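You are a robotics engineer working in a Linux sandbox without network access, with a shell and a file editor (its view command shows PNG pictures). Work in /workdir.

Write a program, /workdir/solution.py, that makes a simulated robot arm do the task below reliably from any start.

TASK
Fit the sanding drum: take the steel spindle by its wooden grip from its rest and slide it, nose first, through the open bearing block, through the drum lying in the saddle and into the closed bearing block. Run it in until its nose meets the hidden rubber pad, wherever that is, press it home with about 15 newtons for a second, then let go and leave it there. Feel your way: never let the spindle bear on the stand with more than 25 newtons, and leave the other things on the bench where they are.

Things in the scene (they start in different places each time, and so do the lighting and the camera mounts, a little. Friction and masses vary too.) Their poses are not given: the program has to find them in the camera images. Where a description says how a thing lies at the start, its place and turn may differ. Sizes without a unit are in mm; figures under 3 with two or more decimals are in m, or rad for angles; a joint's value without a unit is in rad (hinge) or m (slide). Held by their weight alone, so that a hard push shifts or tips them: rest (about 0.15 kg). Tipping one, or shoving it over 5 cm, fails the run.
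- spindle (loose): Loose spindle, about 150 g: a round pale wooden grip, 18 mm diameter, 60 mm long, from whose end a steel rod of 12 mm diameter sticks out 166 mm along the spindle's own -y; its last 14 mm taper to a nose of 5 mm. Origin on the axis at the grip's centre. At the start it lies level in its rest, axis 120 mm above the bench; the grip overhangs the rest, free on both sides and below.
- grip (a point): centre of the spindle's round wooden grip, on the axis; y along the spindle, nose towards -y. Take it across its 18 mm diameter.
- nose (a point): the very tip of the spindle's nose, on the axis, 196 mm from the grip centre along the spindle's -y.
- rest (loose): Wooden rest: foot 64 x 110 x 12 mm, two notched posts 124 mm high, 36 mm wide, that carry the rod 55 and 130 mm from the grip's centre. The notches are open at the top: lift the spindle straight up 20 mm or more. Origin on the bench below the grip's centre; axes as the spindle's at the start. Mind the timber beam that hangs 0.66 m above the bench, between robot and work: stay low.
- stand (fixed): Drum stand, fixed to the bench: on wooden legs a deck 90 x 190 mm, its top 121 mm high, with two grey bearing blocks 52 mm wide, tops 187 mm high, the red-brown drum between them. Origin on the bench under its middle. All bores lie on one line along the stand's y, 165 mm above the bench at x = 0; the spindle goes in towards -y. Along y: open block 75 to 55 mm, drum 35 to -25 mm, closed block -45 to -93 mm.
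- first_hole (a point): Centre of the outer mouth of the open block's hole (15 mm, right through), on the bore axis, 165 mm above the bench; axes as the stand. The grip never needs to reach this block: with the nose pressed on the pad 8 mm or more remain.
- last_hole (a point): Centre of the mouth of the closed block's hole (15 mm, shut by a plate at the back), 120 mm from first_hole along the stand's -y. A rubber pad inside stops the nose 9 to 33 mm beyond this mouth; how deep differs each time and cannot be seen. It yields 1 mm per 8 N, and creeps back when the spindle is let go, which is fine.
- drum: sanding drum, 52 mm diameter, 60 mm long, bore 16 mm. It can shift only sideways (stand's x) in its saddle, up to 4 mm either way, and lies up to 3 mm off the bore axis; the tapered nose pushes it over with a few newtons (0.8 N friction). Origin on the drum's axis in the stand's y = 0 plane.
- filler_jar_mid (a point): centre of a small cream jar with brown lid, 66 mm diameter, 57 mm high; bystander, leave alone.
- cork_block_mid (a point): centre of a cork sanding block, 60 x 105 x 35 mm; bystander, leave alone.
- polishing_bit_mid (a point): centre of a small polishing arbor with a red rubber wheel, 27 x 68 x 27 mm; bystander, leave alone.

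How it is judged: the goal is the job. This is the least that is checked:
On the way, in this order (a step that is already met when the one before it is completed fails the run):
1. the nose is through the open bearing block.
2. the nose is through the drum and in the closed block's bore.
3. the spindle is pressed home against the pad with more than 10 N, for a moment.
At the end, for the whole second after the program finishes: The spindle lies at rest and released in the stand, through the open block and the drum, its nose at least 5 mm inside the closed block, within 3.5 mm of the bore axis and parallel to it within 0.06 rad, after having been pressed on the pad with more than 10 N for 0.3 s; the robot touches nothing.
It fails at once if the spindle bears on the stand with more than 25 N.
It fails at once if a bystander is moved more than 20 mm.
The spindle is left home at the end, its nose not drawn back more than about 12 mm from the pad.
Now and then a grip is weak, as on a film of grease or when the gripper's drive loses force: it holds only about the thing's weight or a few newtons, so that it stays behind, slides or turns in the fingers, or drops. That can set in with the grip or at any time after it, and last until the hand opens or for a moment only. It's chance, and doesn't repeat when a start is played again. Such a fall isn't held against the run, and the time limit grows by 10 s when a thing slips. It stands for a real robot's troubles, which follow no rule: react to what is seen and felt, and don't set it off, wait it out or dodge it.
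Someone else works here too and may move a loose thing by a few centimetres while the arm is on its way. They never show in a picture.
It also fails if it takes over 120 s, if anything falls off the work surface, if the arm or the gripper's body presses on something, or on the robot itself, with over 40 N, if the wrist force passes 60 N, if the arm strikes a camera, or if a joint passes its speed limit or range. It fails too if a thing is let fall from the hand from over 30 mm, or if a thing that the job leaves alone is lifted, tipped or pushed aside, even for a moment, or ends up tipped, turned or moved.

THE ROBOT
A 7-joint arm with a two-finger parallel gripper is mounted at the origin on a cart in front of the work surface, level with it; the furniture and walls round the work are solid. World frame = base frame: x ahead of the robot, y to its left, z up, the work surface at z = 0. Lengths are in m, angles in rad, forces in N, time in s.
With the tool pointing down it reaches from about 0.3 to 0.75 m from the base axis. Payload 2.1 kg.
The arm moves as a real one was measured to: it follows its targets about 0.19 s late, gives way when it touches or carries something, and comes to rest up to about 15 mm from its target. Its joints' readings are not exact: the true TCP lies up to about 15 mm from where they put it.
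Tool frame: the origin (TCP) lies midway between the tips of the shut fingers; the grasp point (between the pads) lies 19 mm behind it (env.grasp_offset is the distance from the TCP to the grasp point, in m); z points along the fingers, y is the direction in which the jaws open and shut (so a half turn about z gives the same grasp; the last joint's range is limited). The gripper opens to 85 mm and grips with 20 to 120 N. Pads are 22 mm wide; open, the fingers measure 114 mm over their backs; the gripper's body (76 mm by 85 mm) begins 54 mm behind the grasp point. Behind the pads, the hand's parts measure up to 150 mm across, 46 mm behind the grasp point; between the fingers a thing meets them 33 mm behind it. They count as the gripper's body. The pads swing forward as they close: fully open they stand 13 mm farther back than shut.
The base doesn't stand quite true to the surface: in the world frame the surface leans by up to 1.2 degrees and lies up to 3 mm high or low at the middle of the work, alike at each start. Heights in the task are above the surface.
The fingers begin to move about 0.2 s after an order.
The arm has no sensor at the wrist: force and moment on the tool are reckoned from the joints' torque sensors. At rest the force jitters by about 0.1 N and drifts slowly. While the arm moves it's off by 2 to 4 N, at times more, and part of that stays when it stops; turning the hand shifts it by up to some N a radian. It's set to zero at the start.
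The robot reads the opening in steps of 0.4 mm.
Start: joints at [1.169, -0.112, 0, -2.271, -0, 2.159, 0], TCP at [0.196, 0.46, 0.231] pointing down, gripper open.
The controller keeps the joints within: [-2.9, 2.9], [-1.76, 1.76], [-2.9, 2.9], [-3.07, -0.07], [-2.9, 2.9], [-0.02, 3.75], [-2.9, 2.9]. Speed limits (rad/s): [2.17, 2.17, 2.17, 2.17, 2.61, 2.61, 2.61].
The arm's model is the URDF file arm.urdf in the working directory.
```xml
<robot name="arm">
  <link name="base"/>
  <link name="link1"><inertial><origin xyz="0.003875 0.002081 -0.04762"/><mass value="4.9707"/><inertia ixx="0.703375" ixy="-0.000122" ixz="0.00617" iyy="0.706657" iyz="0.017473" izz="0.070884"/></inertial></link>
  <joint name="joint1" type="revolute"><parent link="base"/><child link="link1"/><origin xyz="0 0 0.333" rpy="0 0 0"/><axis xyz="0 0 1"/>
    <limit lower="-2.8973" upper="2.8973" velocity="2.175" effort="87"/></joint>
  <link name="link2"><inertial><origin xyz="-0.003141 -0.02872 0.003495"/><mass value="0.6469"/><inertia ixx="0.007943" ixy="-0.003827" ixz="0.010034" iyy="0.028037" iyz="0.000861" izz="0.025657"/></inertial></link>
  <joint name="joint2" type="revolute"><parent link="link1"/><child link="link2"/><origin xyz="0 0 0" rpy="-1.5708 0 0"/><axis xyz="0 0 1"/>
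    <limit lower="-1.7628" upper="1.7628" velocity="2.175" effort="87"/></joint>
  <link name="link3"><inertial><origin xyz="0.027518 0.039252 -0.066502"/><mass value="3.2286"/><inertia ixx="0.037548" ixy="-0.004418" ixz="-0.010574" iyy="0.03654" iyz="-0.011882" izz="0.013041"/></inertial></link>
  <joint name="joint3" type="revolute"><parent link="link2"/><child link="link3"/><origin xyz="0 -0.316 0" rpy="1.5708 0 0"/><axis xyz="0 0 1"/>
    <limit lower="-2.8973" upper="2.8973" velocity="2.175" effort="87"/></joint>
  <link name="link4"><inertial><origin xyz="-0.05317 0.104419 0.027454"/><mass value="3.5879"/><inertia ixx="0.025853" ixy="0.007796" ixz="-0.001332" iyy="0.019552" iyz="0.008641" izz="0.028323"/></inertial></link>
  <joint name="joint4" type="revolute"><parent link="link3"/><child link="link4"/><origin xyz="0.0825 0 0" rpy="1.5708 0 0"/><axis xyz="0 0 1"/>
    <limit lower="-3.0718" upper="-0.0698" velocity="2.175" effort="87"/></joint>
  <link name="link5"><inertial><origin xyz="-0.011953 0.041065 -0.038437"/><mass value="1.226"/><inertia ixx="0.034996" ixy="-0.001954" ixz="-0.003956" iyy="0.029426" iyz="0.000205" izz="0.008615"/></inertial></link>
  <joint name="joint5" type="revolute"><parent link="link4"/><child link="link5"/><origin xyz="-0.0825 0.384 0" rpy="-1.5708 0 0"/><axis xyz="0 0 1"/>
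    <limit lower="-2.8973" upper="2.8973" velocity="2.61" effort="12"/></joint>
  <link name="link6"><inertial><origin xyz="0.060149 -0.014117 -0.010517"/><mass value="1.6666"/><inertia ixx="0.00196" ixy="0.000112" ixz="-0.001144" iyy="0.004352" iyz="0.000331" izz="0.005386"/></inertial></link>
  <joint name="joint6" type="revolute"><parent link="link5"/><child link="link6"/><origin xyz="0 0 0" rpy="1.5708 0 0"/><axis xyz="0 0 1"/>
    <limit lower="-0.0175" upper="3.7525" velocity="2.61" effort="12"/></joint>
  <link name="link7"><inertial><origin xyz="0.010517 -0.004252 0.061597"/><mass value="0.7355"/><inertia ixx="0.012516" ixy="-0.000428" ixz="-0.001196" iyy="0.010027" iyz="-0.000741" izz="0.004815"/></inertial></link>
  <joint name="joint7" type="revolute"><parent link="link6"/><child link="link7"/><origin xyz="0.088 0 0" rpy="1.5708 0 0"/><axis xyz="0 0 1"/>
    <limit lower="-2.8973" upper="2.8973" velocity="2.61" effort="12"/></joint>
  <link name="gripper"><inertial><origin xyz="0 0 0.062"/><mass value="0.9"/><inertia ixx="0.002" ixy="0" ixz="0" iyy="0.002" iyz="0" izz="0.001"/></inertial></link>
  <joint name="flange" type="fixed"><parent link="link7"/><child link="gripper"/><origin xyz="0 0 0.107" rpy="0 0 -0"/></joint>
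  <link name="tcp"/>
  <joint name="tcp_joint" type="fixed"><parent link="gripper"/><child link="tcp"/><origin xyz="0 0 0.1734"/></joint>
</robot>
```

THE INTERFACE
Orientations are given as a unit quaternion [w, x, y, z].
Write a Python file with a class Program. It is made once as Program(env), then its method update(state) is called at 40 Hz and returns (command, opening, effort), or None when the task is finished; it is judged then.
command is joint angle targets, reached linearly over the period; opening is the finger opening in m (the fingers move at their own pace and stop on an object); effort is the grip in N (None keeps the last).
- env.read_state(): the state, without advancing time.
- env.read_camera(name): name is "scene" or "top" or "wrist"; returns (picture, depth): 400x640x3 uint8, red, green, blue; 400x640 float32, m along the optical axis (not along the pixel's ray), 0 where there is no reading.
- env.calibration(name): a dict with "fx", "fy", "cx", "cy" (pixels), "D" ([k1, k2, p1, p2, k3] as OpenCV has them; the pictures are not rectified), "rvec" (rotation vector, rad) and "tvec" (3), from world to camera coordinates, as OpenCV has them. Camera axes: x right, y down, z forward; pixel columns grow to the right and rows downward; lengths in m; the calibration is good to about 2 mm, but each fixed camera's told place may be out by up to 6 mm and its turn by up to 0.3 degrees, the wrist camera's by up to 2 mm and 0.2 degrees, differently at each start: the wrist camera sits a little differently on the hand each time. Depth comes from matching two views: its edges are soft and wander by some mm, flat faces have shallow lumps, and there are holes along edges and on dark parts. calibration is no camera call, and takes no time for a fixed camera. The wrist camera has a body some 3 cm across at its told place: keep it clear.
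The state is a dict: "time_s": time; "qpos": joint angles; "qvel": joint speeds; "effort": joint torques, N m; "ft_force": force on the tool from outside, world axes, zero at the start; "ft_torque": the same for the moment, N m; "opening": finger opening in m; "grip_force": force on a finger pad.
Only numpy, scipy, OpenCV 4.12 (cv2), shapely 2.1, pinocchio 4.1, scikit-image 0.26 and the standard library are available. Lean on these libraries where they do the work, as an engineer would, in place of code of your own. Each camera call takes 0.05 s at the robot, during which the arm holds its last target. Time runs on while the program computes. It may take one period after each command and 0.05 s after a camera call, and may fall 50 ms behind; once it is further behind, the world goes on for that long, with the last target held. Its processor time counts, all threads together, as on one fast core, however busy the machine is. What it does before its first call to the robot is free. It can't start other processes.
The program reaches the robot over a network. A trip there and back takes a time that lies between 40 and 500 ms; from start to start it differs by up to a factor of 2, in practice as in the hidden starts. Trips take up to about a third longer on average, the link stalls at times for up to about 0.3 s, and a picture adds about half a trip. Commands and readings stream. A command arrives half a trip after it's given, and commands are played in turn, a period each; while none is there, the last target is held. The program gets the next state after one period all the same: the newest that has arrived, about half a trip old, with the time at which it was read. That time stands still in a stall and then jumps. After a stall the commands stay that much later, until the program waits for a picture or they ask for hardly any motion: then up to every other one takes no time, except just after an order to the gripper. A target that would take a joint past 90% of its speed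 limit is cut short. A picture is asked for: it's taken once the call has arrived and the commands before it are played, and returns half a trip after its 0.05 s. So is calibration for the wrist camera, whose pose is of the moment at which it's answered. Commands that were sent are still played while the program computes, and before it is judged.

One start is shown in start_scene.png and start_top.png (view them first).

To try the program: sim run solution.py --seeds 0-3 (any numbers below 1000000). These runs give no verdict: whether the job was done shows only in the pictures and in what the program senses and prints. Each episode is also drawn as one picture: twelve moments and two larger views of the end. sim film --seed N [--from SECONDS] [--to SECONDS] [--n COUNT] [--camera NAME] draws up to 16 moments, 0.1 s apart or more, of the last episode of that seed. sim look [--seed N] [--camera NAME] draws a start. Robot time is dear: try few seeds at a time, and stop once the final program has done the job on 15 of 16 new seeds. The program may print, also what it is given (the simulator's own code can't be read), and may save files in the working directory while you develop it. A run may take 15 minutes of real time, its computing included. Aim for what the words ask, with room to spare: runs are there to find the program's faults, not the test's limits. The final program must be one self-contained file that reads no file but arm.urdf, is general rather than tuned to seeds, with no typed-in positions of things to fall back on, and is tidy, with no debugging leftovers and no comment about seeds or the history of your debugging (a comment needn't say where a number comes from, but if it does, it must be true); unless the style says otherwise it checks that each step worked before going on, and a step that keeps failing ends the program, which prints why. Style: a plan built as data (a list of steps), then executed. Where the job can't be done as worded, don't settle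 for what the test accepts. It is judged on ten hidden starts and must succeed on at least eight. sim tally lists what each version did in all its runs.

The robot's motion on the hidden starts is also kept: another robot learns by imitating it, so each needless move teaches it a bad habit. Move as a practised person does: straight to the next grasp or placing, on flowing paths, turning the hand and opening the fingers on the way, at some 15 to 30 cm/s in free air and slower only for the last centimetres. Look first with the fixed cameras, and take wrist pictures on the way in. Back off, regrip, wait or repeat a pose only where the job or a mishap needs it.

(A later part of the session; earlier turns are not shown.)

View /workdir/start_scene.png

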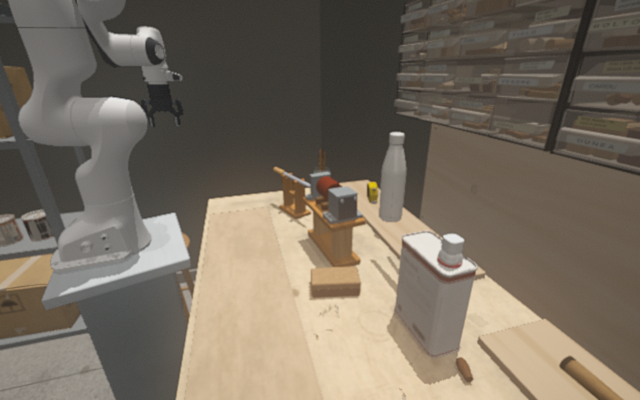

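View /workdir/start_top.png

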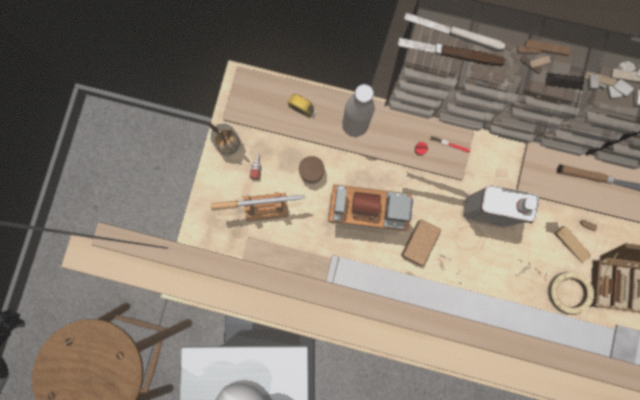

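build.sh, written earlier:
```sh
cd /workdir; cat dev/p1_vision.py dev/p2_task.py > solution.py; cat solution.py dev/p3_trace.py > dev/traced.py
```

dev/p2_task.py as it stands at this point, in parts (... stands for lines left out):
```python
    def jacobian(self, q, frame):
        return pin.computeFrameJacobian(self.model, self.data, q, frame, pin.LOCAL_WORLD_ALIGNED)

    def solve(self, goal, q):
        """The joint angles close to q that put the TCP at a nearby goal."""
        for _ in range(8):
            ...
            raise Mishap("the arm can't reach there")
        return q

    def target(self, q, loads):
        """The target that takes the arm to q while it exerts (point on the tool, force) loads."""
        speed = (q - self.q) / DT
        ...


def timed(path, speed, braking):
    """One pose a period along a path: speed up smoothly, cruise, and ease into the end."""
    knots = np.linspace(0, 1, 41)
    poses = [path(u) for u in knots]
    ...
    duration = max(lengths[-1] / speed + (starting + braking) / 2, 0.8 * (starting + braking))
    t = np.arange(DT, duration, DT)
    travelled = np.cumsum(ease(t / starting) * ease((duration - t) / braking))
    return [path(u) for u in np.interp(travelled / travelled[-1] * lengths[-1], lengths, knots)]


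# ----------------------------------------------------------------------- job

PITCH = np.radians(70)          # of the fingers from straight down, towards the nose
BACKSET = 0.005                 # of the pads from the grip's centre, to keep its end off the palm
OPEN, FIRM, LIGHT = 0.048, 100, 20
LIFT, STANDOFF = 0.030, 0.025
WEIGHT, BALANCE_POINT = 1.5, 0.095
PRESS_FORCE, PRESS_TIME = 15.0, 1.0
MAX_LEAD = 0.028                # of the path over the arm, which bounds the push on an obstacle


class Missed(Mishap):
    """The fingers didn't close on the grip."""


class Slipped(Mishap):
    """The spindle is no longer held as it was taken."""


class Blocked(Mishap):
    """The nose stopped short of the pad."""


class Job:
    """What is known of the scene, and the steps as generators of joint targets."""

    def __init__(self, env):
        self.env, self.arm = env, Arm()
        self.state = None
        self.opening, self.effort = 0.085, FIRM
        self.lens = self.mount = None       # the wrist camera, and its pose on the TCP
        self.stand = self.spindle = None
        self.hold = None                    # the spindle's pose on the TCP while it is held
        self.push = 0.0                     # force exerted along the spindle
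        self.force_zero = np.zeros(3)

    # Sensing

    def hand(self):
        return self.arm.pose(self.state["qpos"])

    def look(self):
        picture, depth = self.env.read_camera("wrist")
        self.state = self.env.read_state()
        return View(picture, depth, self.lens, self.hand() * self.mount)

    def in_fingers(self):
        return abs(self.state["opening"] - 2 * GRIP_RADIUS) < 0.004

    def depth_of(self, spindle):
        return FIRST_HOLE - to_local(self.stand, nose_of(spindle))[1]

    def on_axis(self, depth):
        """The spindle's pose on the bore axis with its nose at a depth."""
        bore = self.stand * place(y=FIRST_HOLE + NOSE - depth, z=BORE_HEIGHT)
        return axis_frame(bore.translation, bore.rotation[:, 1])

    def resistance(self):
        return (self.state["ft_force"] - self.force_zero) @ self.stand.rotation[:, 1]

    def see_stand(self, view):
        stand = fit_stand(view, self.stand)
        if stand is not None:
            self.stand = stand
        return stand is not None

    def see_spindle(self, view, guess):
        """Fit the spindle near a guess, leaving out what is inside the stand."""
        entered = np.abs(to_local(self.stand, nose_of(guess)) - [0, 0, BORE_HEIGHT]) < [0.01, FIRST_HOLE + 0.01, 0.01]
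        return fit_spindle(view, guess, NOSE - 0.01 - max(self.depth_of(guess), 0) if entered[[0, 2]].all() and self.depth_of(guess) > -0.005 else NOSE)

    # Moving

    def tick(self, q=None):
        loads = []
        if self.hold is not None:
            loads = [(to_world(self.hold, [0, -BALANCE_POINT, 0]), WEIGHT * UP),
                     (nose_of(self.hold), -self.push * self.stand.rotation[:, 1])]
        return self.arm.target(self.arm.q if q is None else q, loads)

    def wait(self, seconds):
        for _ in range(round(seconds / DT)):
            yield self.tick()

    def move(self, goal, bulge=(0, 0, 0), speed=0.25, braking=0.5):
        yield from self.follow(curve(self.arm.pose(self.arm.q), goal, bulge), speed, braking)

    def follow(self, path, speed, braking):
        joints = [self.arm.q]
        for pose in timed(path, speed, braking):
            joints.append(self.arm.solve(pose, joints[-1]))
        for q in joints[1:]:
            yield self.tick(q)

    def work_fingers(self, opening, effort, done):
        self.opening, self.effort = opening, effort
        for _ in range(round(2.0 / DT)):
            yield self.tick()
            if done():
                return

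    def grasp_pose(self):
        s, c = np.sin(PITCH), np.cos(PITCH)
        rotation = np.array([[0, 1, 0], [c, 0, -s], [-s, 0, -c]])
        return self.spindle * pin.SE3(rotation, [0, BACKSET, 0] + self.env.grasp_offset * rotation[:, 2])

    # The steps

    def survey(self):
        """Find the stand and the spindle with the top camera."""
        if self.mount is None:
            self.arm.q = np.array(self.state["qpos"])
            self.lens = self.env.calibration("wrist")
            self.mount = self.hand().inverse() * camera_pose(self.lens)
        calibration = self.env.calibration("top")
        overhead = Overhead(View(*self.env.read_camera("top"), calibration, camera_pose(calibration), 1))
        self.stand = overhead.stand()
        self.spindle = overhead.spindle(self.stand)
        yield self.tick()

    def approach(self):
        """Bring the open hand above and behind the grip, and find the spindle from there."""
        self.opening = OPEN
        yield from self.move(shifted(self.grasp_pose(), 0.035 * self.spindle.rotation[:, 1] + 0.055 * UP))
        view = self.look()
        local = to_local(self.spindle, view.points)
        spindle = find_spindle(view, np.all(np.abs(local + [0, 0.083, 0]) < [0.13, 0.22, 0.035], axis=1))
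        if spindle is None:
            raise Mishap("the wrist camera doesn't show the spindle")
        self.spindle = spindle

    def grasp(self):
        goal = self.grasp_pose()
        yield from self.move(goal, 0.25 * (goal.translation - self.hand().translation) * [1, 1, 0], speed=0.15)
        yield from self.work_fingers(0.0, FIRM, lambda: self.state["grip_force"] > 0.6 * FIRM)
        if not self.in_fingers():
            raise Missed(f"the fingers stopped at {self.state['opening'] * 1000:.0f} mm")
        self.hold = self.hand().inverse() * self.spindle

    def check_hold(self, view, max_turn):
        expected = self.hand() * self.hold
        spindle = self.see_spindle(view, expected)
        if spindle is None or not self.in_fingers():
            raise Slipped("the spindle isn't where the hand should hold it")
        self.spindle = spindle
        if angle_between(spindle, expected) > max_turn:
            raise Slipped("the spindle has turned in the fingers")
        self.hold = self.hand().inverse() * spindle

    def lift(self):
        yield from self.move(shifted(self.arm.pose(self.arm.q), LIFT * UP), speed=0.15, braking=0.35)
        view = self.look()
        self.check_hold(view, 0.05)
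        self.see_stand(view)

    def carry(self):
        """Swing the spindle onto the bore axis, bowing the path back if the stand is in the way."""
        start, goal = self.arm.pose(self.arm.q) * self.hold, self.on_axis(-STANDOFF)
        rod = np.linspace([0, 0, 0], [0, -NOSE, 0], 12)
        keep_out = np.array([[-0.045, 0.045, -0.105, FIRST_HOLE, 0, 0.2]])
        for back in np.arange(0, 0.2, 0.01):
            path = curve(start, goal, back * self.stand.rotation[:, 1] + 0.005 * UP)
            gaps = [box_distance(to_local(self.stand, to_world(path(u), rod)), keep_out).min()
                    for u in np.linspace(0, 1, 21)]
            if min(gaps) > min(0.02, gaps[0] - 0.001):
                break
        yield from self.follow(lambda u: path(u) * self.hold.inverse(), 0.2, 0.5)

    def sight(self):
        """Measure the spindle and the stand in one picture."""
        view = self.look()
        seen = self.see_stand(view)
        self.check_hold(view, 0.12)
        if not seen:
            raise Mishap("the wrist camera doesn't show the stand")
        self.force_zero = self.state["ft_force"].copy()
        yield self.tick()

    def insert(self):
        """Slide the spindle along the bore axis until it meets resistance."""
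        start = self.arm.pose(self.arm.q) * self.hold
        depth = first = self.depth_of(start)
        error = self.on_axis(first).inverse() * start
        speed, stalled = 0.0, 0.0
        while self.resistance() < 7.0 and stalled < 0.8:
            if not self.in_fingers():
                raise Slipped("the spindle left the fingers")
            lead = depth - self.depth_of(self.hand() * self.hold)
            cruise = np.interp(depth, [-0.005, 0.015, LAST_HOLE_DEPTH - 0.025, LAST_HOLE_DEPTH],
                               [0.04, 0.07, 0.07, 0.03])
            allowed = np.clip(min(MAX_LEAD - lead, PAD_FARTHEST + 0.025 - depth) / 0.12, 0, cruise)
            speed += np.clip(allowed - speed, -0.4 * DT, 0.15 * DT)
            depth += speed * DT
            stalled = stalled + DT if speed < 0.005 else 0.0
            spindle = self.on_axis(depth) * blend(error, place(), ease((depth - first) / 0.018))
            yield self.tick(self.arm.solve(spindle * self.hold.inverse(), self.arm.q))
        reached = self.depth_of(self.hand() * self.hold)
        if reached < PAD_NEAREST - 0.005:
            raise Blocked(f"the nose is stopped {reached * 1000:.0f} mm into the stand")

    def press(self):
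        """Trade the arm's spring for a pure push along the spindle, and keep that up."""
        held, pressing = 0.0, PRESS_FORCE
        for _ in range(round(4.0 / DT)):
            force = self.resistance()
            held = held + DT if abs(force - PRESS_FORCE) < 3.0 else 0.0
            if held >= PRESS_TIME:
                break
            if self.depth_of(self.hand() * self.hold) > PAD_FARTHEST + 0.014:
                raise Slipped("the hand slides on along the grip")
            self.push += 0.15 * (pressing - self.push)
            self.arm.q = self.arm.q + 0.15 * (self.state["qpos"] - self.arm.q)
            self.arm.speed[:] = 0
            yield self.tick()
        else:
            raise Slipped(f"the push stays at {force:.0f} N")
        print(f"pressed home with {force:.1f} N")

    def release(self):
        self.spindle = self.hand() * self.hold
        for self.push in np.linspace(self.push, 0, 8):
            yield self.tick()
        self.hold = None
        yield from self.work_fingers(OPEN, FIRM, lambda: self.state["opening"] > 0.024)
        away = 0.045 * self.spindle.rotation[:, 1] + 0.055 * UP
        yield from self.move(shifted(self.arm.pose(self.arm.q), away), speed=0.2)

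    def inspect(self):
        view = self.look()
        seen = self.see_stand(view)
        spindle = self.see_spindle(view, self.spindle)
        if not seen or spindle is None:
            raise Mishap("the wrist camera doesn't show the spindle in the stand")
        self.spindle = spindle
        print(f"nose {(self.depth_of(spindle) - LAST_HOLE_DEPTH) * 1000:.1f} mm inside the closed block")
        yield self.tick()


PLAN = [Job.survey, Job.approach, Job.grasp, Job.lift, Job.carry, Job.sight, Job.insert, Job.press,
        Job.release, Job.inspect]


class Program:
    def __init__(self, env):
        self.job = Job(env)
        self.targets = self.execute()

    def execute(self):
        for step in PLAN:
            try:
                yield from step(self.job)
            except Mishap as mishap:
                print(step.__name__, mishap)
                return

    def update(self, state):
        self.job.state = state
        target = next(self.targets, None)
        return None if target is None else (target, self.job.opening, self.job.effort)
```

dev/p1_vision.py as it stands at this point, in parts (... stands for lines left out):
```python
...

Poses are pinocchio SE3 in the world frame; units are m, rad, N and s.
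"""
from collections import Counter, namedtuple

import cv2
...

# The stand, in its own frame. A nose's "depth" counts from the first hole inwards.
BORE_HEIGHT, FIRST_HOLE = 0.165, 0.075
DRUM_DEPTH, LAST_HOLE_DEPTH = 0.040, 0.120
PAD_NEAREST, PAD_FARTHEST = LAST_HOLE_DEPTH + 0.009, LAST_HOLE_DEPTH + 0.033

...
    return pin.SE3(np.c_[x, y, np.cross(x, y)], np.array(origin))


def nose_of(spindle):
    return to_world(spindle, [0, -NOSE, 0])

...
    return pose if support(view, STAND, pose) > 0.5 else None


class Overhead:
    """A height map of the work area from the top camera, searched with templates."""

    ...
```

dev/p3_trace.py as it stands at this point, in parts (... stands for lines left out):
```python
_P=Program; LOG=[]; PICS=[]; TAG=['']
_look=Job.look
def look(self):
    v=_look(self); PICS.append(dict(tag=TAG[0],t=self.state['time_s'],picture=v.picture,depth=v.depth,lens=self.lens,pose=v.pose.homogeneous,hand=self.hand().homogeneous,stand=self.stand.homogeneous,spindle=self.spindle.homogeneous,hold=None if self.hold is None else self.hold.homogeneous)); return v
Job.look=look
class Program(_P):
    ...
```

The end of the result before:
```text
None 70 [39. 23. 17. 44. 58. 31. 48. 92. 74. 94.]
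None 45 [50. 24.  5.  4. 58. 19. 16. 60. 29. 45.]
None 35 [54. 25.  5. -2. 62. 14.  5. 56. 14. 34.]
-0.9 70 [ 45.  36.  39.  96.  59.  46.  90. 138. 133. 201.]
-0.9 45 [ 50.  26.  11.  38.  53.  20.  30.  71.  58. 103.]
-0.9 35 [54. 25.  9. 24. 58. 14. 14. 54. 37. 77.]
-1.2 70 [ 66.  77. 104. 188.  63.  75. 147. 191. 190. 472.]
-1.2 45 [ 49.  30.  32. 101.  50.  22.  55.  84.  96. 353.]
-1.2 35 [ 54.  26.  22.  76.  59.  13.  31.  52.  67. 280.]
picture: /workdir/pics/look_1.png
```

```bash
cd /workdir; python - <<'E'
s=open('dev/p2_task.py').read()
s=s[:s.index("# ----------------------------------------------------------------------- job")]
a=s.index("    def solve("); b=s.index("    def target(")
s=s[:a]+'''    def solve(self, goal, q, elbow=None):
        """The joint angles close to q that put the TCP at a nearby goal (and joint 3 at `elbow`)."""
        for _ in range(8):
            now, j = self.pose(q), self.jacobian(q, self.tcp)
            error = np.r_[goal.translation - now.translation, pin.log3(goal.rotation @ now.rotation.T)]
            if elbow is not None:
                j, error = np.vstack([j, np.eye(7)[2]]), np.r_[error, elbow - q[2]]
            if np.abs(error).max() < 1e-6:
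                break
            q = q + j.T @ np.linalg.solve(j @ j.T + 1e-5 * np.eye(len(j)), error)
            q = np.clip(q, self.low, self.high)
        if np.abs(error).max() > 2e-3:
            raise Mishap("the arm can't reach there")
        return q

'''+s[b:]
s=s.replace('''    """One pose a period along a path: speed up smoothly, cruise, and ease into the end."""''','''    """A path's u for each period: speed up smoothly, cruise, and ease into the end."""''')
s=s.replace("    return [path(u) for u in np.interp(travelled / travelled[-1] * lengths[-1], lengths, knots)]","    return np.interp(travelled / travelled[-1] * lengths[-1], lengths, knots)")
s+='''# ----------------------------------------------------------------------- job

# The fingers' pitch from straight down towards the nose: as a rule, and on the bench.
PITCH, BENCH_PITCHES = np.radians(70), np.radians([45, 30])
BACKSET = 0.005                 # of the pads from the grip's centre: keeps its end off the palm
ELBOW = -0.85                   # joint 3; leans the elbow out and down, clear of the beam
OPEN, FIRM, LIGHT = 0.048, 100, 20
LIFT, STANDOFF = 0.030, 0.025
WEIGHT, BALANCE_POINT = 1.5, 0.095
CONTACT_FORCE, PRESS_FORCE, PRESS_TIME = 6.0, 15.0, 1.0
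MAX_LEAD = 0.032                # of the path over the arm; bounds the push on an obstacle
MAX_DEPTH = PAD_FARTHEST + 0.020    # of the path; keeps the fingers off the open block

# The open hand as spheres (x, y, z, radius) in the TCP frame.
HAND = np.array([[0, 30, -10, 13], [0, -30, -10, 13], [0, 40, -45, 18], [0, -40, -45, 18],
                 [0, 38, -72, 24], [0, -38, -72, 24], [0, 0, -105, 45], [0, 0, -155, 48],
                 [-70, 0, -142, 25], [0, 0, -220, 55]]) / 1000
ROD = np.linspace([0, GRIP_HALF, 0], [0, -NOSE, 0], 14)


class Lost(Mishap):
    """The spindle isn't where it was expected to lie."""


class Missed(Mishap):
    """The spindle must be taken anew from where it lies."""


class Slipped(Mishap):
    """The spindle is no longer held as it was taken."""


class Blocked(Mishap):
    """The nose stopped short of the pad."""


class Job:
    """What is known of the scene, and the steps as generators of joint targets."""

    def __init__(self, env):
        self.env, self.arm = env, Arm()
        self.state = None
        self.opening, self.effort = 0.085, FIRM
        self.lens = self.mount = None       # the wrist camera, and its pose on the TCP
        self.view = self.bench = None       # the last wrist view, and the map of the bench
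        self.stand = self.spindle = None
        self.pitch = PITCH
        self.taken_at = None                # the TCP's pose when the fingers closed
        self.hold = None                    # the spindle's pose on the TCP while it is held
        self.push = 0.0                     # force exerted along the bore axis
        self.force_zero = np.zeros(3)

    # Sensing

    def hand(self):
        """The TCP's pose as measured."""
        return self.arm.pose(self.state["qpos"])

    def aim(self):
        """The TCP's pose as last asked for."""
        return self.arm.pose(self.arm.q)

    def look(self):
        picture, depth = self.env.read_camera("wrist")
        self.state = self.env.read_state()
        self.view = View(picture, depth, self.lens, self.hand() * self.mount)

    def in_fingers(self):
        return abs(self.state["opening"] - 2 * GRIP_RADIUS) < 0.004

    def resistance(self):
        return (self.state["ft_force"] - self.force_zero) @ self.stand.rotation[:, 1]

    def height_of(self, pose):
        return to_local(self.stand, pose.translation)[2]

    def depth_of(self, spindle):
        return FIRST_HOLE - to_local(self.stand, nose_of(spindle))[1]

    def in_stand(self, spindle):
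        """Whether the rod passes through the first hole."""
        depth = self.depth_of(spindle)
        x, _, z = to_local(self.stand, to_world(spindle, [0, depth - NOSE, 0]))
        return 0 < depth < NOSE and np.hypot(x, z - BORE_HEIGHT) < 0.008

    def on_axis(self, depth):
        """The spindle's pose on the bore axis with its nose at a depth."""
        bore = self.stand * place(y=FIRST_HOLE + NOSE - depth, z=BORE_HEIGHT)
        return axis_frame(bore.translation, bore.rotation[:, 1])

    def see_stand(self):
        stand = fit_stand(self.view, self.stand)
        if stand is not None:
            self.stand = stand
        return stand is not None

    def see_spindle(self, guess):
        """Fit the spindle near a guess, leaving out what is inside the stand."""
        hidden = self.depth_of(guess) + 0.01 if self.in_stand(guess) else 0.0
        return fit_spindle(self.view, guess, NOSE - hidden)

    def check_hold(self, max_turn):
        """Measure how the spindle sits in the hand, and object if it has slipped."""
        if not self.in_fingers():
            raise Slipped("the spindle has left the fingers")
        expected = self.hand() * self.hold
        drooped = expected * pin.SE3(pin.exp3(np.array([0.1, 0, 0])), np.zeros(3))
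        spindle = self.see_spindle(expected) or self.see_spindle(drooped)
        if spindle is None:
            self.spindle = None
            raise Slipped("the spindle isn't where the hand should hold it")
        self.spindle = spindle
        if angle_between(spindle, expected) > max_turn:
            raise Slipped("the spindle has turned in the fingers")
        self.hold = self.hand().inverse() * spindle

    # Moving

    def tick(self, q=None):
        loads = []
        if self.hold is not None:
            loads = [(to_world(self.hold, [0, -BALANCE_POINT, 0]), WEIGHT * UP),
                     (nose_of(self.hold), -self.push * self.stand.rotation[:, 1])]
        return self.arm.target(self.arm.q if q is None else q, loads)

    def follow(self, path, speed=0.25, braking=0.5, elbow=None):
        joints = [self.arm.q]
        for u in timed(path, speed, braking):
            lean = None if elbow is None else (1 - u) * joints[0][2] + u * elbow
            joints.append(self.arm.solve(path(u), joints[-1], lean))
        for q in joints[1:]:
            yield self.tick(q)

    def move(self, goal, **how):
        yield from self.follow(curve(self.aim(), goal), **how)

    def descend(self, goal, **how):
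        """Move to a lower pose along a curve that arrives from above."""
        across = (goal.translation - self.aim().translation) * [1, 1, 0]
        yield from self.follow(curve(self.aim(), goal, across / 4), **how)

    def glide(self, goal):
        """Take the held spindle to a goal, bowing the path away from the stand if need be."""
        start = self.aim() * self.hold
        keep_out = np.array([[-0.045, 0.045, -0.105, FIRST_HOLE, 0, 0.191]])
        rise = 0.4 * (max(self.height_of(start), self.height_of(goal)) > 0.2)
        for bow in np.arange(0, 0.2, 0.01):
            path = curve(start, goal, bow * (self.stand.rotation[:, 1] + rise * UP) + 0.004 * UP)
            gaps = [box_distance(to_local(self.stand, to_world(path(u), ROD)), keep_out).min()
                    for u in np.linspace(0, 1, 21)]
            if min(gaps) > min(0.02, gaps[0] - 0.001):
                break
        else:
            raise Mishap("there is no way round the stand")
        yield from self.follow(lambda u: path(u) * self.hold.inverse(), speed=0.2)

    def work_fingers(self, opening, done):
        self.opening, self.effort = opening, FIRM
        for _ in range(round(2.0 / DT)):
            if done():
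                return
            yield self.tick()

    def open_fingers(self):
        for self.push in np.arange(self.push, 0, -2.0):
            yield self.tick()
        self.hold, self.push = None, 0.0
        yield from self.work_fingers(OPEN, lambda: self.state["opening"] > 0.026)

    def hand_pose(self, spindle, pitch):
        """The TCP's pose for taking a spindle by its grip, with the fingertips above the bench."""
        s, c = np.sin(pitch), np.cos(pitch)
        rotation = np.array([[0, 1, 0], [c, 0, -s], [-s, 0, -c]])
        pose = spindle * pin.SE3(rotation, [0, BACKSET, 0] + self.env.grasp_offset * rotation[:, 2])
        if self.height_of(spindle) > 0.03:
            return pose
        lowest = to_world(pose, [[-0.011, 0, 0], [0.011, 0, 0]])[:, 2].min()
        return shifted(pose, (spindle.translation[2] - GRIP_RADIUS + 0.0025 - lowest) * UP)

    def choose_pitch(self):
        if self.height_of(self.spindle) > 0.09:
            return PITCH
        self.bench.update(self.view, self.hand(), self.stand, self.spindle)
        room = [self.bench.clearance(to_world(self.hand_pose(self.spindle, pitch), HAND[2:, :3]),
                                     HAND[2:, 3]).min() for pitch in BENCH_PITCHES]
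        if max(room) < -0.01:
            raise Mishap("the hand has no room at the grip")
        return BENCH_PITCHES[np.argmax(np.minimum(room, 0.01))]

    # The steps

    def survey(self):
        """Find the stand and the spindle with the top camera."""
        self.arm.q = np.array(self.state["qpos"])
        self.lens = self.env.calibration("wrist")
        self.mount = self.hand().inverse() * camera_pose(self.lens)
        top = self.env.calibration("top")
        self.bench = BenchMap(View(*self.env.read_camera("top"), top, camera_pose(top), step=1))
        self.stand = self.bench.find_stand()
        self.spindle = self.bench.find_spindle()
        yield self.tick()

    def approach(self):
        """Bring the open hand above the grip, and measure the spindle from there."""
        self.opening = OPEN
        goal = self.hand_pose(self.spindle, self.pitch)
        x, y, z = (self.aim().translation - goal.translation) @ self.spindle.rotation
        turn = np.linalg.norm(pin.log3(goal.rotation.T @ self.aim().rotation))
        hover = shifted(goal, 0.055 * UP + 0.035 * (self.pitch == PITCH) * self.spindle.rotation[:, 1])
        if self.view is None:
            yield from self.move(hover, elbow=ELBOW)
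        elif not (abs(x) < 0.012 and -0.01 < y < 0.05 and -0.006 < z < 0.07 and turn < 0.15):
            yield from (self.descend if z > 0.07 else self.move)(hover)
        self.look()
        if self.in_stand(self.spindle):
            spindle = self.see_spindle(self.spindle)
        else:
            around = np.abs(to_local(self.spindle, self.view.points) + [0, 0.083, 0])
            spindle = find_spindle(self.view, np.all(around < [0.13, 0.22, 0.035], axis=1))
        if spindle is None:
            raise Lost("the wrist camera doesn't show the spindle")
        self.spindle = spindle
        self.bench.note_rest(spindle)

    def grasp(self):
        """Come down round the grip and close on it."""
        yield from self.descend(self.hand_pose(self.spindle, self.pitch), speed=0.15)
        yield from self.work_fingers(0.0, lambda: self.state["grip_force"] > 0.6 * FIRM)
        if not self.in_fingers():
            raise Missed(f"the fingers stopped at {self.state['opening'] * 1000:.0f} mm")
        self.taken_at = self.aim()
        self.hold = self.hand().inverse() * self.spindle

    def lift(self):
        """Lift the spindle straight up, and see that it came along before moving sideways."""
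        if self.in_stand(self.spindle):
            return
        rise = max(REST_HEIGHT + LIFT - self.height_of(self.spindle), LIFT)
        yield from self.move(shifted(self.aim(), rise * UP), speed=0.15, braking=0.35)
        self.look()
        self.check_hold(max_turn=0.05)
        self.see_stand()

    def carry(self):
        """Bring the nose before the first hole, or above it if the camera can't see it so."""
        if self.in_stand(self.aim() * self.hold):
            return
        hole = to_world(self.stand, [0, FIRST_HOLE, BORE_HEIGHT])
        raised = [shifted(self.on_axis(d), 0.055 * UP) for d in np.arange(0, 0.15, 0.01)]
        for goal in [self.on_axis(-STANDOFF)] + raised:
            _, down, ahead = to_local(goal * self.hold.inverse() * self.mount, hole)
            if down / ahead * self.lens["fy"] + self.lens["cy"] > 35:
                break
        yield from self.glide(goal)

    def sight(self):
        """Measure the spindle and the stand in one picture."""
        self.look()
        seen = self.see_stand()
        self.check_hold(max_turn=0.12)
        if not seen and not self.in_stand(self.spindle):
            raise Mishap("the wrist camera doesn't show the stand")
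        if self.height_of(self.spindle) > BORE_HEIGHT + 0.03:
            yield from self.glide(self.on_axis(-STANDOFF))
        self.force_zero = self.state["ft_force"].copy()

    def insert(self):
        """Slide the spindle along the bore axis until it meets resistance."""
        start = self.aim() * self.hold
        depth = first = self.depth_of(start)
        misalignment = self.on_axis(first).inverse() * start
        speed = waited = 0.0
        while waited < 0.8:
            if not self.in_fingers():
                raise Slipped("the spindle has left the fingers")
            reached = self.depth_of(self.hand() * self.hold)
            motion = self.arm.jacobian(self.state["qpos"], self.arm.tcp)[:3] @ self.state["qvel"]
            if self.resistance() > CONTACT_FORCE and -motion @ self.stand.rotation[:, 1] < 0.012:
                break
            cruise = np.interp(depth, [-0.005, 0.015, LAST_HOLE_DEPTH - 0.020, LAST_HOLE_DEPTH + 0.003],
                               [0.04, 0.065, 0.065, 0.03])
            room = min(reached + MAX_LEAD, MAX_DEPTH) - depth
            speed += np.clip(np.clip(room / 0.15, 0, cruise) - speed, -0.3 * DT, 0.12 * DT)
            depth += speed * DT
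            waited = waited + DT if speed < 0.005 else 0.0
            spindle = self.on_axis(depth) * blend(misalignment, place(), ease((depth - first) / 0.018))
            yield self.tick(self.arm.solve(spindle * self.hold.inverse(), self.arm.q))
        if reached < PAD_NEAREST - 0.005:
            raise Blocked(f"the nose is stopped {reached * 1000:.0f} mm into the stand")

    def press(self):
        """Trade the arm's spring for a pure push along the bore axis, and keep that up."""
        began, since, looked = self.state["time_s"], None, False
        while since is None or self.state["time_s"] - since < PRESS_TIME:
            force, now = self.resistance(), self.state["time_s"]
            if not self.in_fingers() or self.depth_of(self.hand() * self.hold) > MAX_DEPTH - 0.006:
                raise Slipped("the hand slides on along the grip")
            if now - began > 4.0:
                raise Slipped(f"the push doesn't hold; it is {force:.0f} N")
            steady = self.push > PRESS_FORCE - 0.3 and force > PRESS_FORCE - 5
            since = (since or now) if steady else None
            if steady and not looked:
                looked = True
                self.look()
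                self.see_stand()
                self.check_hold(max_turn=0.12)
                if self.depth_of(self.spindle) < PAD_NEAREST - 0.004:
                    raise Blocked("the nose is pressed on something short of the pad")
            self.push += 0.2 * (PRESS_FORCE - self.push)
            self.arm.q = self.arm.q + 0.2 * (self.state["qpos"] - self.arm.q)
            yield self.tick()
        print(f"Pressed home with {force:.1f} N, "
              f"{(self.depth_of(self.spindle) - LAST_HOLE_DEPTH) * 1000:.1f} mm into the closed block.")

    def release(self):
        """Let go, draw the hand back, and see that the spindle has stayed home."""
        pressed = self.depth_of(self.spindle)
        yield from self.open_fingers()
        yield from self.move(shifted(self.aim(), 0.045 * self.spindle.rotation[:, 1] + 0.055 * UP),
                             speed=0.2)
        self.look()
        self.see_stand()
        spindle = self.see_spindle(self.spindle)
        if spindle is None:
            raise Mishap("the wrist camera doesn't show the spindle in the stand")
        self.spindle, self.pitch = spindle, PITCH
        if self.depth_of(spindle) < pressed - 0.008:
            raise Missed("the spindle has come back out")
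        print(f"Left {(self.depth_of(spindle) - LAST_HOLE_DEPTH) * 1000:.1f} mm inside the closed block.")

    # The remedies

    def back_off(self):
        """Draw a blocked nose back from what it has met."""
        reached = self.depth_of(self.hand() * self.hold)
        self.push = 0.0
        goal = self.on_axis(reached - 0.015 if reached > 0.025 else -STANDOFF)
        yield from self.move(goal * self.hold.inverse(), speed=0.08)

    def set_down(self):
        """Put a slipping spindle where it is supported, and open the hand."""
        expected = self.hand() * self.hold
        if self.spindle is not None and self.in_stand(self.spindle) and self.in_stand(expected):
            self.spindle = expected if self.in_fingers() else self.spindle
            self.pitch = PITCH
        elif np.linalg.norm((self.aim().translation - self.taken_at.translation)[:2]) < 0.001:
            self.spindle = self.taken_at * self.hold
            if self.in_fingers():
                self.effort = LIGHT
                yield from self.move(self.taken_at, speed=0.08)
        elif self.in_fingers():
            yield from self.lay_on_bench(expected)
        else:
            self.spindle = expected
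            yield from self.open_fingers()
            yield from self.search()
        yield from self.open_fingers()

    def lay_on_bench(self, held):
        """Lower the grip of a hanging spindle in an arc about its nose, onto a free strip."""
        self.effort = LIGHT
        self.look()
        self.bench.update(self.view, self.hand(), self.stand, held)
        floor, height = held.translation[2] - self.height_of(held), self.height_of(held)
        steep = np.arcsin(np.clip(height / NOSE, 0, 0.93))
        heading = np.arctan2(-held.rotation[0, 1], held.rotation[1, 1])

        def hanging(grip, yaw, slope):
            return place(*grip, yaw) * pin.SE3(pin.exp3(np.array([slope, 0, 0])), np.zeros(3))

        def swing(plan, u):
            """The spindle on its way: over to the strip for u < 0.5, then down."""
            over = min(2 * u, 1)
            yaw, slope = heading + over * plan[2], steep + (0.09 - steep) * max(2 * u - 1, 0)
            grip = held.translation + over * np.r_[plan[:2], 0] + NOSE * to_world(
                place(yaw=yaw), [0, np.cos(slope) - np.cos(steep), np.sin(slope) - np.sin(steep)])
            return hanging(grip, yaw, slope)

        def lying(plan):
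            end = swing(plan, 1)
            return place(*end.translation[:2], floor + GRIP_RADIUS, heading + plan[2])

        def merit(plan):
            rod = to_world(lying(plan), ROD)
            hand = to_world(self.hand_pose(lying(plan), BENCH_PITCHES[1]), HAND[:, :3])
            way = np.vstack([to_world(swing(plan, u), ROD) for u in (0.12, 0.25, 0.37, 0.5, 0.75)])
            gaps = (self.bench.clearance(rod, 0.012), self.bench.clearance(hand, HAND[:, 3]),
                    self.bench.clearance(way, ROD_RADIUS), self.bench.margin(rod[3:]) - 0.025)
            return (sum(min(gap.min(), 0.02) for gap in gaps)
                    - 0.1 * np.hypot(*plan[:2]) - 0.01 * abs(plan[2]))

        shifts = np.arange(-0.12, 0.121, 0.03)
        plans = np.stack(np.meshgrid(shifts, shifts, np.arange(-0.9, 0.91, 0.3)), -1).reshape(-1, 3)
        plan = max(plans, key=merit)
        self.spindle, self.pitch = lying(plan), BENCH_PITCHES[1]
        grasp_point = pin.SE3(np.eye(3), self.hold.translation)
        start = self.aim() * grasp_point
        end = shifted(self.hand_pose(self.spindle, self.pitch), 0.006 * UP) * grasp_point
        miss = end.translation - swing(plan, 1).translation

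        def path(u):
            turned = blend(start, end, u).rotation
            at = swing(plan, u).translation + u * miss + (1 - u) * (start.translation - held.translation)
            return pin.SE3(turned, at) * grasp_point.inverse()

        if np.abs(plan).max() > 1e-6:
            yield from self.follow(lambda u: path(u / 2), speed=0.1, braking=0.3)
        yield from self.follow(lambda u: path(0.5 + u / 2), speed=0.12)

    def search(self):
        """Look down on the bench from above the place where the spindle was lost."""
        yaw = np.arctan2(-self.stand.rotation[0, 1], self.stand.rotation[1, 1])
        x, y, _ = self.spindle.translation
        for aside, back in ((0, 0.09), (0, 0.17), (-0.1, 0.02)):
            vantage = place(x, y, self.stand.translation[2] + 0.225, yaw) * place(aside, back)
            goal = self.hand_pose(vantage, BENCH_PITCHES[0])
            rise = max(goal.translation[2] - self.aim().translation[2], 0)
            yield from self.follow(curve(self.aim(), goal, rise / 4 * UP))
            self.look()
            self.see_stand()
            local = to_local(self.stand, self.view.points)
            loose = (STAND.distance(local) > 0.004) & (local[:, 2] < 0.18)
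            spindle = find_spindle(self.view, loose & (self.view.ranges > 0.17))
            if spindle is not None:
                self.spindle = spindle
                self.pitch = self.choose_pitch()
                return
        raise Mishap("the spindle is nowhere to be seen")


# ---------------------------------------------------------------------- plan

PLAN = [Job.survey, Job.approach, Job.grasp, Job.lift, Job.carry, Job.sight,
        Job.insert, Job.press, Job.release]

# For each kind of mishap: the steps that put it right, and where the plan is taken up again.
# After any other mishap the step is tried once more.
REMEDIES = {
    Lost: ([Job.search], Job.approach),
    Missed: ([Job.open_fingers], Job.approach),
    Slipped: ([Job.set_down], Job.approach),
    Blocked: ([Job.back_off], Job.carry),
}
TRIES, TRIES_WITHOUT_REMEDY = 4, 2


class Program:
    def __init__(self, env):
        self.job = Job(env)
        self.targets = self.execute()

    def execute(self):
        steps, failures = list(PLAN), Counter()
        while steps:
            step = steps.pop(0)
            try:
                yield from step(self.job)
            except Mishap as mishap:
                kind = type(mishap)
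                failures[step] += 1
                if failures[step] >= (TRIES if kind in REMEDIES else TRIES_WITHOUT_REMEDY):
                    print(f"Giving up, {step.__name__} keeps failing: {mishap}.")
                    return
                print(f"Trouble in {step.__name__}: {mishap}.")
                if kind in REMEDIES:
                    remedy, resume = REMEDIES[kind]
                    steps = remedy + PLAN[PLAN.index(resume):]
                else:
                    steps.insert(0, step)

    def update(self, state):
        self.job.state = state
        target = next(self.targets, None)
        return None if target is None else (target, self.job.opening, self.job.effort)
'''
open('dev/p2_task.py','w').write(s)

s=open('dev/p1_vision.py').read()
s=s.replace("from collections import Counter, namedtuple","from collections import Counter")
s=s.replace("DRUM_DEPTH, LAST_HOLE_DEPTH = 0.040, 0.120","LAST_HOLE_DEPTH = 0.120")
s=s[:s.index("class Overhead:")]+'''class BenchMap:
    """A height map of the work area from the top camera: for finding things, and free room."""

    CELL, CORNER, SHAPE = 0.004, np.array([0.25, -0.55]), (120, 220)
    LEVELS = np.arange(0.014, 0.25, 0.015)

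    def __init__(self, view):
        self.view = view
        self.grid = np.dstack([*np.indices(self.SHAPE), np.zeros(self.SHAPE)]) * self.CELL
        self.grid[..., :2] += self.CORNER
        points = view.points[np.abs(view.points[:, 2] - 0.1) < 0.15]
        points = points[self.covers(points)]
        points[:, 2] -= np.median(points[points[:, 2] < 0.03, 2])
        self.height = self.heights(points)
        on_bench = ndimage.binary_closing(self.height > -0.02, iterations=3)
        self.inland = ndimage.distance_transform_edt(on_bench, sampling=self.CELL)
        self.stand = self.first_rest = self.rest = self.room = None
        self.shift = np.zeros(3)        # from the map to the world as the wrist camera has it

    def cells(self, points):
        return np.round((points[:, :2] - self.CORNER) / self.CELL).astype(int)

    def covers(self, points):
        cells = self.cells(points)
        return np.all((cells >= 0) & (cells < self.SHAPE), axis=1)

    def heights(self, points):
        height = np.full(self.SHAPE, -1.0)
        np.maximum.at(height, tuple(self.cells(points).T), points[:, 2])
        return height

    @staticmethod
    def strip(x, y, width, y0, y1):
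        return (np.abs(x) < width / 2) & (y > y0) & (y < y1)

    def under(self, pose, *strip):
        local = to_local(place(*pose.translation, yaw_of(pose)), self.grid)
        return self.strip(local[..., 0], local[..., 1], *strip)

    def match(self, layers, template):
        """The level pose at which a template best matches the layers, and its score."""
        u, v = (np.indices((73, 73)) - 36) * self.CELL

        def best_at(yaw):
            c, s = np.cos(yaw), np.sin(yaw)
            score = sum(cv2.filter2D(np.float32(layer), -1, np.float32(kernel),
                                     borderType=cv2.BORDER_CONSTANT)
                        for layer, kernel in zip(layers, template(c * u + s * v, c * v - s * u)))
            return score.max(), yaw, np.unravel_index(score.argmax(), score.shape)

        _, yaw, _ = max(map(best_at, np.arange(-np.pi, np.pi, 0.12)))
        score, yaw, cell = max(map(best_at, yaw + np.arange(-0.1, 0.11, 0.02)))
        return place(*self.grid[cell], yaw), score

    def find_stand(self):
        def template(x, y):
            tops = sum(self.strip(x, y, 0.052, *span) for span in
                       ((0.055, 0.075), (-0.025, 0.035), (-0.093, -0.045)))
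            deck = self.strip(x, y, 0.09, -0.105, 0.085)
            return 2.0 * tops - deck, deck - 0.5 * self.strip(x, y, 0.13, -0.125, 0.105)

        self.stand, score = self.match([np.abs(self.height - 0.185) < 0.025, self.height > 0.09], template)
        if score < 450:
            raise Mishap("the top camera doesn't show the stand")
        return self.stand

    def find_spindle(self):
        middle = (NOSE - GRIP_HALF) / 2

        def template(x, y):
            y = y - middle
            body = (self.strip(x, y, 0.016, -0.19, 0.03) | self.strip(x, y, 0.036, -0.063, -0.047)
                    | self.strip(x, y, 0.036, -0.138, -0.122))
            grip, rod = self.strip(x, y, 0.012, -0.028, 0.028), self.strip(x, y, 0.008, -0.18, -0.035)
            return (1.5 * body - 0.5 * self.strip(x, y, 0.07, -0.22, 0.055),
                    50 * (grip / grip.sum() - rod / rod.sum()))

        raised = np.where(self.height > 0.15, -1.0, self.height > 0.07)
        raised[self.under(self.stand, 0.11, -0.115, 0.1)] = 0
        pixels = self.view.project(self.grid + REST_HEIGHT * UP)[0]
        wood = woodiness(self.view.sample(self.view.picture, pixels, cv2.INTER_LINEAR))
        pose, score = self.match([raised, wood], template)
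        if score < 60:
            raise Mishap("the top camera doesn't show the spindle in its rest")
        self.first_rest = pose * place(y=middle, z=REST_HEIGHT)
        return self.first_rest

    def note_rest(self, spindle):
        """The wrist camera's first sight of the spindle tells where the rest stands now."""
        self.rest = self.rest or spindle

    def update(self, view, stand, ignore):
        """Work out the free room anew, adding the points of a wrist view that aren't ignored."""
        self.shift = stand.translation - self.stand.translation
        height = np.where(self.under(self.first_rest, 0.08, -0.215, 0.05), 0, self.height)
        rest = shifted(self.rest or self.first_rest, -self.shift)
        height[self.under(rest, 0.064, -0.148, -0.037)] = 0.015
        height[self.under(rest, 0.036, -0.136, -0.049)] = 0.124
        points = view.points[~ignore]
        points = np.c_[points[:, :2] - self.shift[:2], to_local(stand, points)[:, 2]]
        height = np.maximum(height, ndimage.median_filter(self.heights(points[self.covers(points)]), 3))
        self.room = np.array([ndimage.distance_transform_edt(height < level, sampling=self.CELL)
                              for level in self.LEVELS])

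    def lookup(self, points):
        return tuple(np.clip(self.cells(points - self.shift), 0, np.array(self.SHAPE) - 1).T)

    def clearance(self, centres, radii):
        """The sideways gap between each of some spheres and the things on the bench."""
        level = np.searchsorted(self.LEVELS, centres[:, 2] - self.shift[2] - 0.7 * radii) - 1
        return self.room[(np.maximum(level, 0), *self.lookup(centres))] - radii

    def margin(self, points):
        """How far points are from the edge of the bench as far as it was seen."""
        return self.inland[self.lookup(points)]
'''
s=s.replace('''def nose_of(''','''def yaw_of(pose):
    return np.arctan2(-pose.rotation[0, 1], pose.rotation[1, 1])


def pitched(pose, angle):
    """A spindle's pose with the nose swung down about the grip."""
    return pose * pin.SE3(pin.exp3(np.array([angle, 0, 0])), np.zeros(3))


def nose_of(''')
open('dev/p1_vision.py','w').write(s)

s=open('dev/p2_task.py').read()
s=s.replace('''        drooped = expected * pin.SE3(pin.exp3(np.array([0.1, 0, 0])), np.zeros(3))
        spindle = self.see_spindle(expected) or self.see_spindle(drooped)''','''        spindle = self.see_spindle(expected) or self.see_spindle(pitched(expected, 0.1))''')
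s=s.replace("heading = np.arctan2(-held.rotation[0, 1], held.rotation[1, 1])","heading = yaw_of(held)")
s=s.replace('''        def hanging(grip, yaw, slope):
            return place(*grip, yaw) * pin.SE3(pin.exp3(np.array([slope, 0, 0])), np.zeros(3))

''','').replace("return hanging(grip, yaw, slope)","return pitched(place(*grip, yaw), slope)")
s=s.replace("        yaw = np.arctan2(-self.stand.rotation[0, 1], self.stand.rotation[1, 1])\n","        yaw = yaw_of(self.stand)\n")
s=s.replace("self.bench.update(self.view, self.hand(), self.stand, self.spindle)","self.map_bench(self.spindle, 0.016)")
s=s.replace("self.bench.update(self.view, self.hand(), self.stand, held)","self.map_bench(held, 0.016, hanging=True)")
s=s.replace('''    def check_hold(''','''    def map_bench(self, spindle, width, hanging=False):
        """Add the last view to the map of the bench, all but the fingers and the spindle."""
        x, y, z = to_local(spindle, self.view.points).T
        own = (np.abs(x) < width) & (y > -NOSE - width) & (y < GRIP_HALF + width)
        own &= (z < width) & (hanging | (z > -width))
        fingers = np.linalg.norm(to_local(self.hand(), self.view.points) - [0, 0, -0.05], axis=1) < 0.085
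        self.bench.update(self.view, self.stand, own | fingers)

    def check_hold(''')
s=s.replace("self.map_bench(self.spindle, 0.016)","self.map_bench(self.spindle)").replace("self.map_bench(held, 0.016, hanging=True)","self.map_bench(held, hanging=True)").replace("def map_bench(self, spindle, width, hanging=False):","def map_bench(self, spindle, hanging=False, width=0.016):")
open('dev/p2_task.py','w').write(s)
s=open('dev/p3_trace.py').read()
s=s.replace("v=_look(self); PICS","_look(self); v=self.view; PICS").replace("spindle=self.spindle.homogeneous,hold","spindle=None if self.spindle is None else self.spindle.homogeneous,hold")
open('dev/p3_trace.py','w').write(s)
E
python -c "
import pinocchio as pin
print(bool(pin.SE3.Identity()))"
sh dev/build.sh; sim run dev/traced.py --seeds 2-7
```

```text
True
seed 2: ran (16.49 s, 0.54 s of it while the program computed)
  peaks (forces smoothed over 0.04 s; joint_speed as a share of its limit): {'wrist_N': 18.48, 'joint_speed': 0.41}
  printed:
    0.00 survey 
    0.78 approach 
    3.52 grasp 
    5.03 lift nose [179.4 131.3 -43.5] axis [-303.8    0.     9.6] hold [  -1.9    1.4  -15.1  342.4   -1.6 -939.5]
    5.84 carry nose [170.9 129.5 -14.7] axis [-299.4    0.     2.6] hold [  -1.    -0.2  -14.1  341.5    4.2 -939.9]
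    7.37 insert nose [-4.6 24.3 -0.9] axis [-21.2   0.    5.3] hold [  -1.1   -0.   -14.5  340.1   11.5 -940.3]
    11.84 press nose [  -0.5 -153.8   -0.2] axis [-0.6  0.  -4.4] hold [  -1.1   -0.   -14.5  340.1   11.5 -940.3]
    Pressed home with 16.8 N, 34.6 mm into the closed block.
    13.30 release nose [  -0.4 -154.9    1.2] axis [  8.5   0.  -14.3] hold [  -1.1   -0.3  -14.1  347.    15.  -937.7]
    Left 31.5 mm inside the closed block.
    15.04  
    data/run_13836.pkl
seed 3: ran (16.75 s, 0.43 s of it while the program computed)
  peaks (forces smoothed over 0.04 s; joint_speed as a share of its limit): {'wrist_N': 17.13, 'joint_speed': 0.51}
  printed:
    0.00 survey 
    0.91 approach 
    3.70 grasp 
    5.24 lift nose [ 28.6  84.5 -39.3] axis [85.8  0.  11. ] hold [  -0.9    0.8  -16.   343.2   -1.7 -939.2]
    6.28 carry nose [ 23.3  78.6 -17.3] axis [100.3   0.    8. ] hold [   0.    -0.2  -14.8  341.7   -0.4 -939.8]
    7.60 insert nose [-3.1 19.8 -0.8] axis [21.2  0.   8.5] hold [  -0.    -0.5  -14.7  340.8   -2.8 -940.1]
    11.70 press nose [  -2.6 -138.7   -2.9] axis [3.5 0.  4.9] hold [  -0.    -0.5  -14.7  340.8   -2.8 -940.1]
    Pressed home with 18.2 N, 17.7 mm into the closed block.
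    13.15 release nose [   0.4 -137.7    1.5] axis [ -1.3   0.  -16. ] hold [   0.1   -0.1  -15.4  352.4   10.2 -935.8]
    Left 15.3 mm inside the closed block.
    15.24  
    data/run_14794.pkl
seed 4: ran (27.9 s, 0.91 s of it while the program computed)
  peaks (forces smoothed over 0.04 s; joint_speed as a share of its limit): {'wrist_N': 13.59, 'joint_speed': 0.29}
  printed:
    0.00 survey 
    0.82 approach 
    3.27 grasp 
    5.01 lift nose [ 82.3 172.1 -44. ] axis [-664.4    0.    15.6] hold [  -1.8   -1.3  -15.   335.4   -2.8 -942.1]
    5.99 carry nose [ 71.1 163.3 -18.8] axis [-644.6    0.    15.8] hold [  -1.4   -0.5  -12.8  330.6    3.3 -943.8]
    Trouble in sight: the spindle isn't where the hand should hold it.
    8.27 set_down nose [-0.2 27.7 -4.3] axis [12.3  0.  16.8] hold [  -1.4   -0.5  -12.8  330.6    3.3 -943.8]
    12.81 grasp 
    Trouble in grasp: the fingers stopped at 14 mm.
    14.25 open_fingers 
    15.21 grasp 
    16.64 lift nose [   1.4   69.  -158. ] axis [548.2   0.   16.5] hold [   3.     0.3   -2.6  867.6    0.1 -497.3]
    Trouble in lift: the spindle has left the fingers.
    18.32 set_down 
    18.89 approach 
    20.07 grasp 
    Trouble in grasp: the fingers stopped at 14 mm.
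    21.62 open_fingers 
    22.64 grasp 
    Trouble in grasp: the fingers stopped at 14 mm.
    23.99 open_fingers 
    24.96 grasp 
    Giving up, grasp keeps failing: the fingers stopped at 14 mm.
    26.35  
    data/run_14682.pkl
seed 5: ran (15.4 s, 0.42 s of it while the program computed)
  peaks (forces smoothed over 0.04 s; joint_speed as a share of its limit): {'wrist_N': 15.55, 'joint_speed': 0.39}
  printed:
    0.00 survey 
    0.60 approach 
    3.05 grasp 
    4.58 lift nose [ 41.7  15.9 -38.2] axis [-160.2    0.     7.3] hold [  -1.4    0.9  -15.9  343.7   -1.3 -939.1]
    5.43 carry nose [ 31.5  13.  -16.2] axis [-165.6    0.     5.1] hold [  -0.3   -0.5  -14.4  340.2    2.  -940.3]
    6.42 insert nose [-0.9 25.9 -0.4] axis [-19.9   0.   10.5] hold [  -0.3   -0.4  -14.4  340.2    2.5 -940.3]
    10.76 press nose [  -0.9 -153.2   -2.3] axis [0.1 0.  6.9] hold [  -0.3   -0.4  -14.4  340.2    2.5 -940.3]
    Pressed home with 17.0 N, 34.0 mm into the closed block.
    12.24 release nose [   0.7 -154.1    1.8] axis [-2.2  0.  -0.6] hold [  -0.2   -0.4  -14.7  347.9   -5.9 -937.5]
    Left 32.4 mm inside the closed block.
    13.96  
    data/run_14729.pkl
seed 6: ran (17.71 s, 0.46 s of it while the program computed)
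  peaks (forces smoothed over 0.04 s; joint_speed as a share of its limit): {'wrist_N': 19.28, 'joint_speed': 0.49}
  printed:
    0.00 survey 
    0.90 approach 
    4.00 grasp 
    5.58 lift nose [ 40.5 118.8 -40.3] axis [204.2   0.    8.9] hold [  -1.     0.9  -15.7  343.6   -1.2 -939.1]
    6.59 carry nose [ 17.8 118.3 -14.8] axis [159.1   0.    3.3] hold [  -0.3   -0.5  -15.   342.2    3.7 -939.6]
    8.08 insert nose [-2.3 22.4  1.7] axis [-14.6   0.   -0.3] hold [  -0.3   -0.5  -14.9  341.5    1.5 -939.9]
    12.67 press nose [  -0.7 -146.2   -0.5] axis [-0.4  0.  -3.5] hold [  -0.3   -0.5  -14.9  341.5    1.5 -939.9]
    Pressed home with 17.3 N, 26.2 mm into the closed block.
    14.12 release nose [   1.8 -146.2    0.2] axis [ 1.9  0.  -7.8] hold [  -0.2   -0.5  -15.2  346.2    1.9 -938.1]
    Left 22.7 mm inside the closed block.
    16.20  
    data/run_17574.pkl
seed 7: stopped at 15.84 s: the force at the wrist passed 60 N (15.84 s, 0.77 s of it while the program computed)
  peaks (forces smoothed over 0.04 s; joint_speed as a share of its limit): {'wrist_N': 60.33, 'joint_speed': 0.31}
  printed:
    0.00 survey 
    0.68 approach 
    3.59 grasp 
    5.11 lift nose [ 28.3  55.  -42.6] axis [-102.1    0.    10.7] hold [  -1.5   -0.6  -14.2  343.9   -1.  -939. ]
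    5.94 carry nose [ 24.3  51.9 -15.3] axis [-74.5   0.    0.9] hold [  -1.2    0.2  -13.3  342.     5.  -939.7]
    6.98 insert nose [-2.2 24.2 -0.7] axis [2.  0.  5.2] hold [  -1.2   -0.2  -13.3  341.7    3.8 -939.8]
    11.09 press nose [  -2.  -143.5   -1.1] axis [ 2.4  0.  -0.9] hold [  -1.2   -0.2  -13.3  341.7    3.8 -939.8]
    Trouble in press: the spindle isn't where the hand should hold it.
    12.47 set_down nose [  -1.  -145.1   -1.1] axis [8.  0.  0.9] hold [  -1.2   -0.2  -13.3  341.7    3.8 -939.8]
seed 2 drawn, picture: /workdir/pics/film_20_2.png
seed 3 drawn, picture: /workdir/pics/film_20_3.png
seed 4 drawn, picture: /workdir/pics/film_20_4.png
seed 5 drawn, picture: /workdir/pics/film_20_5.png
seed 6 drawn, picture: /workdir/pics/film_20_6.png
seed 7 drawn, picture: /workdir/pics/film_20_7.png
6 run
```

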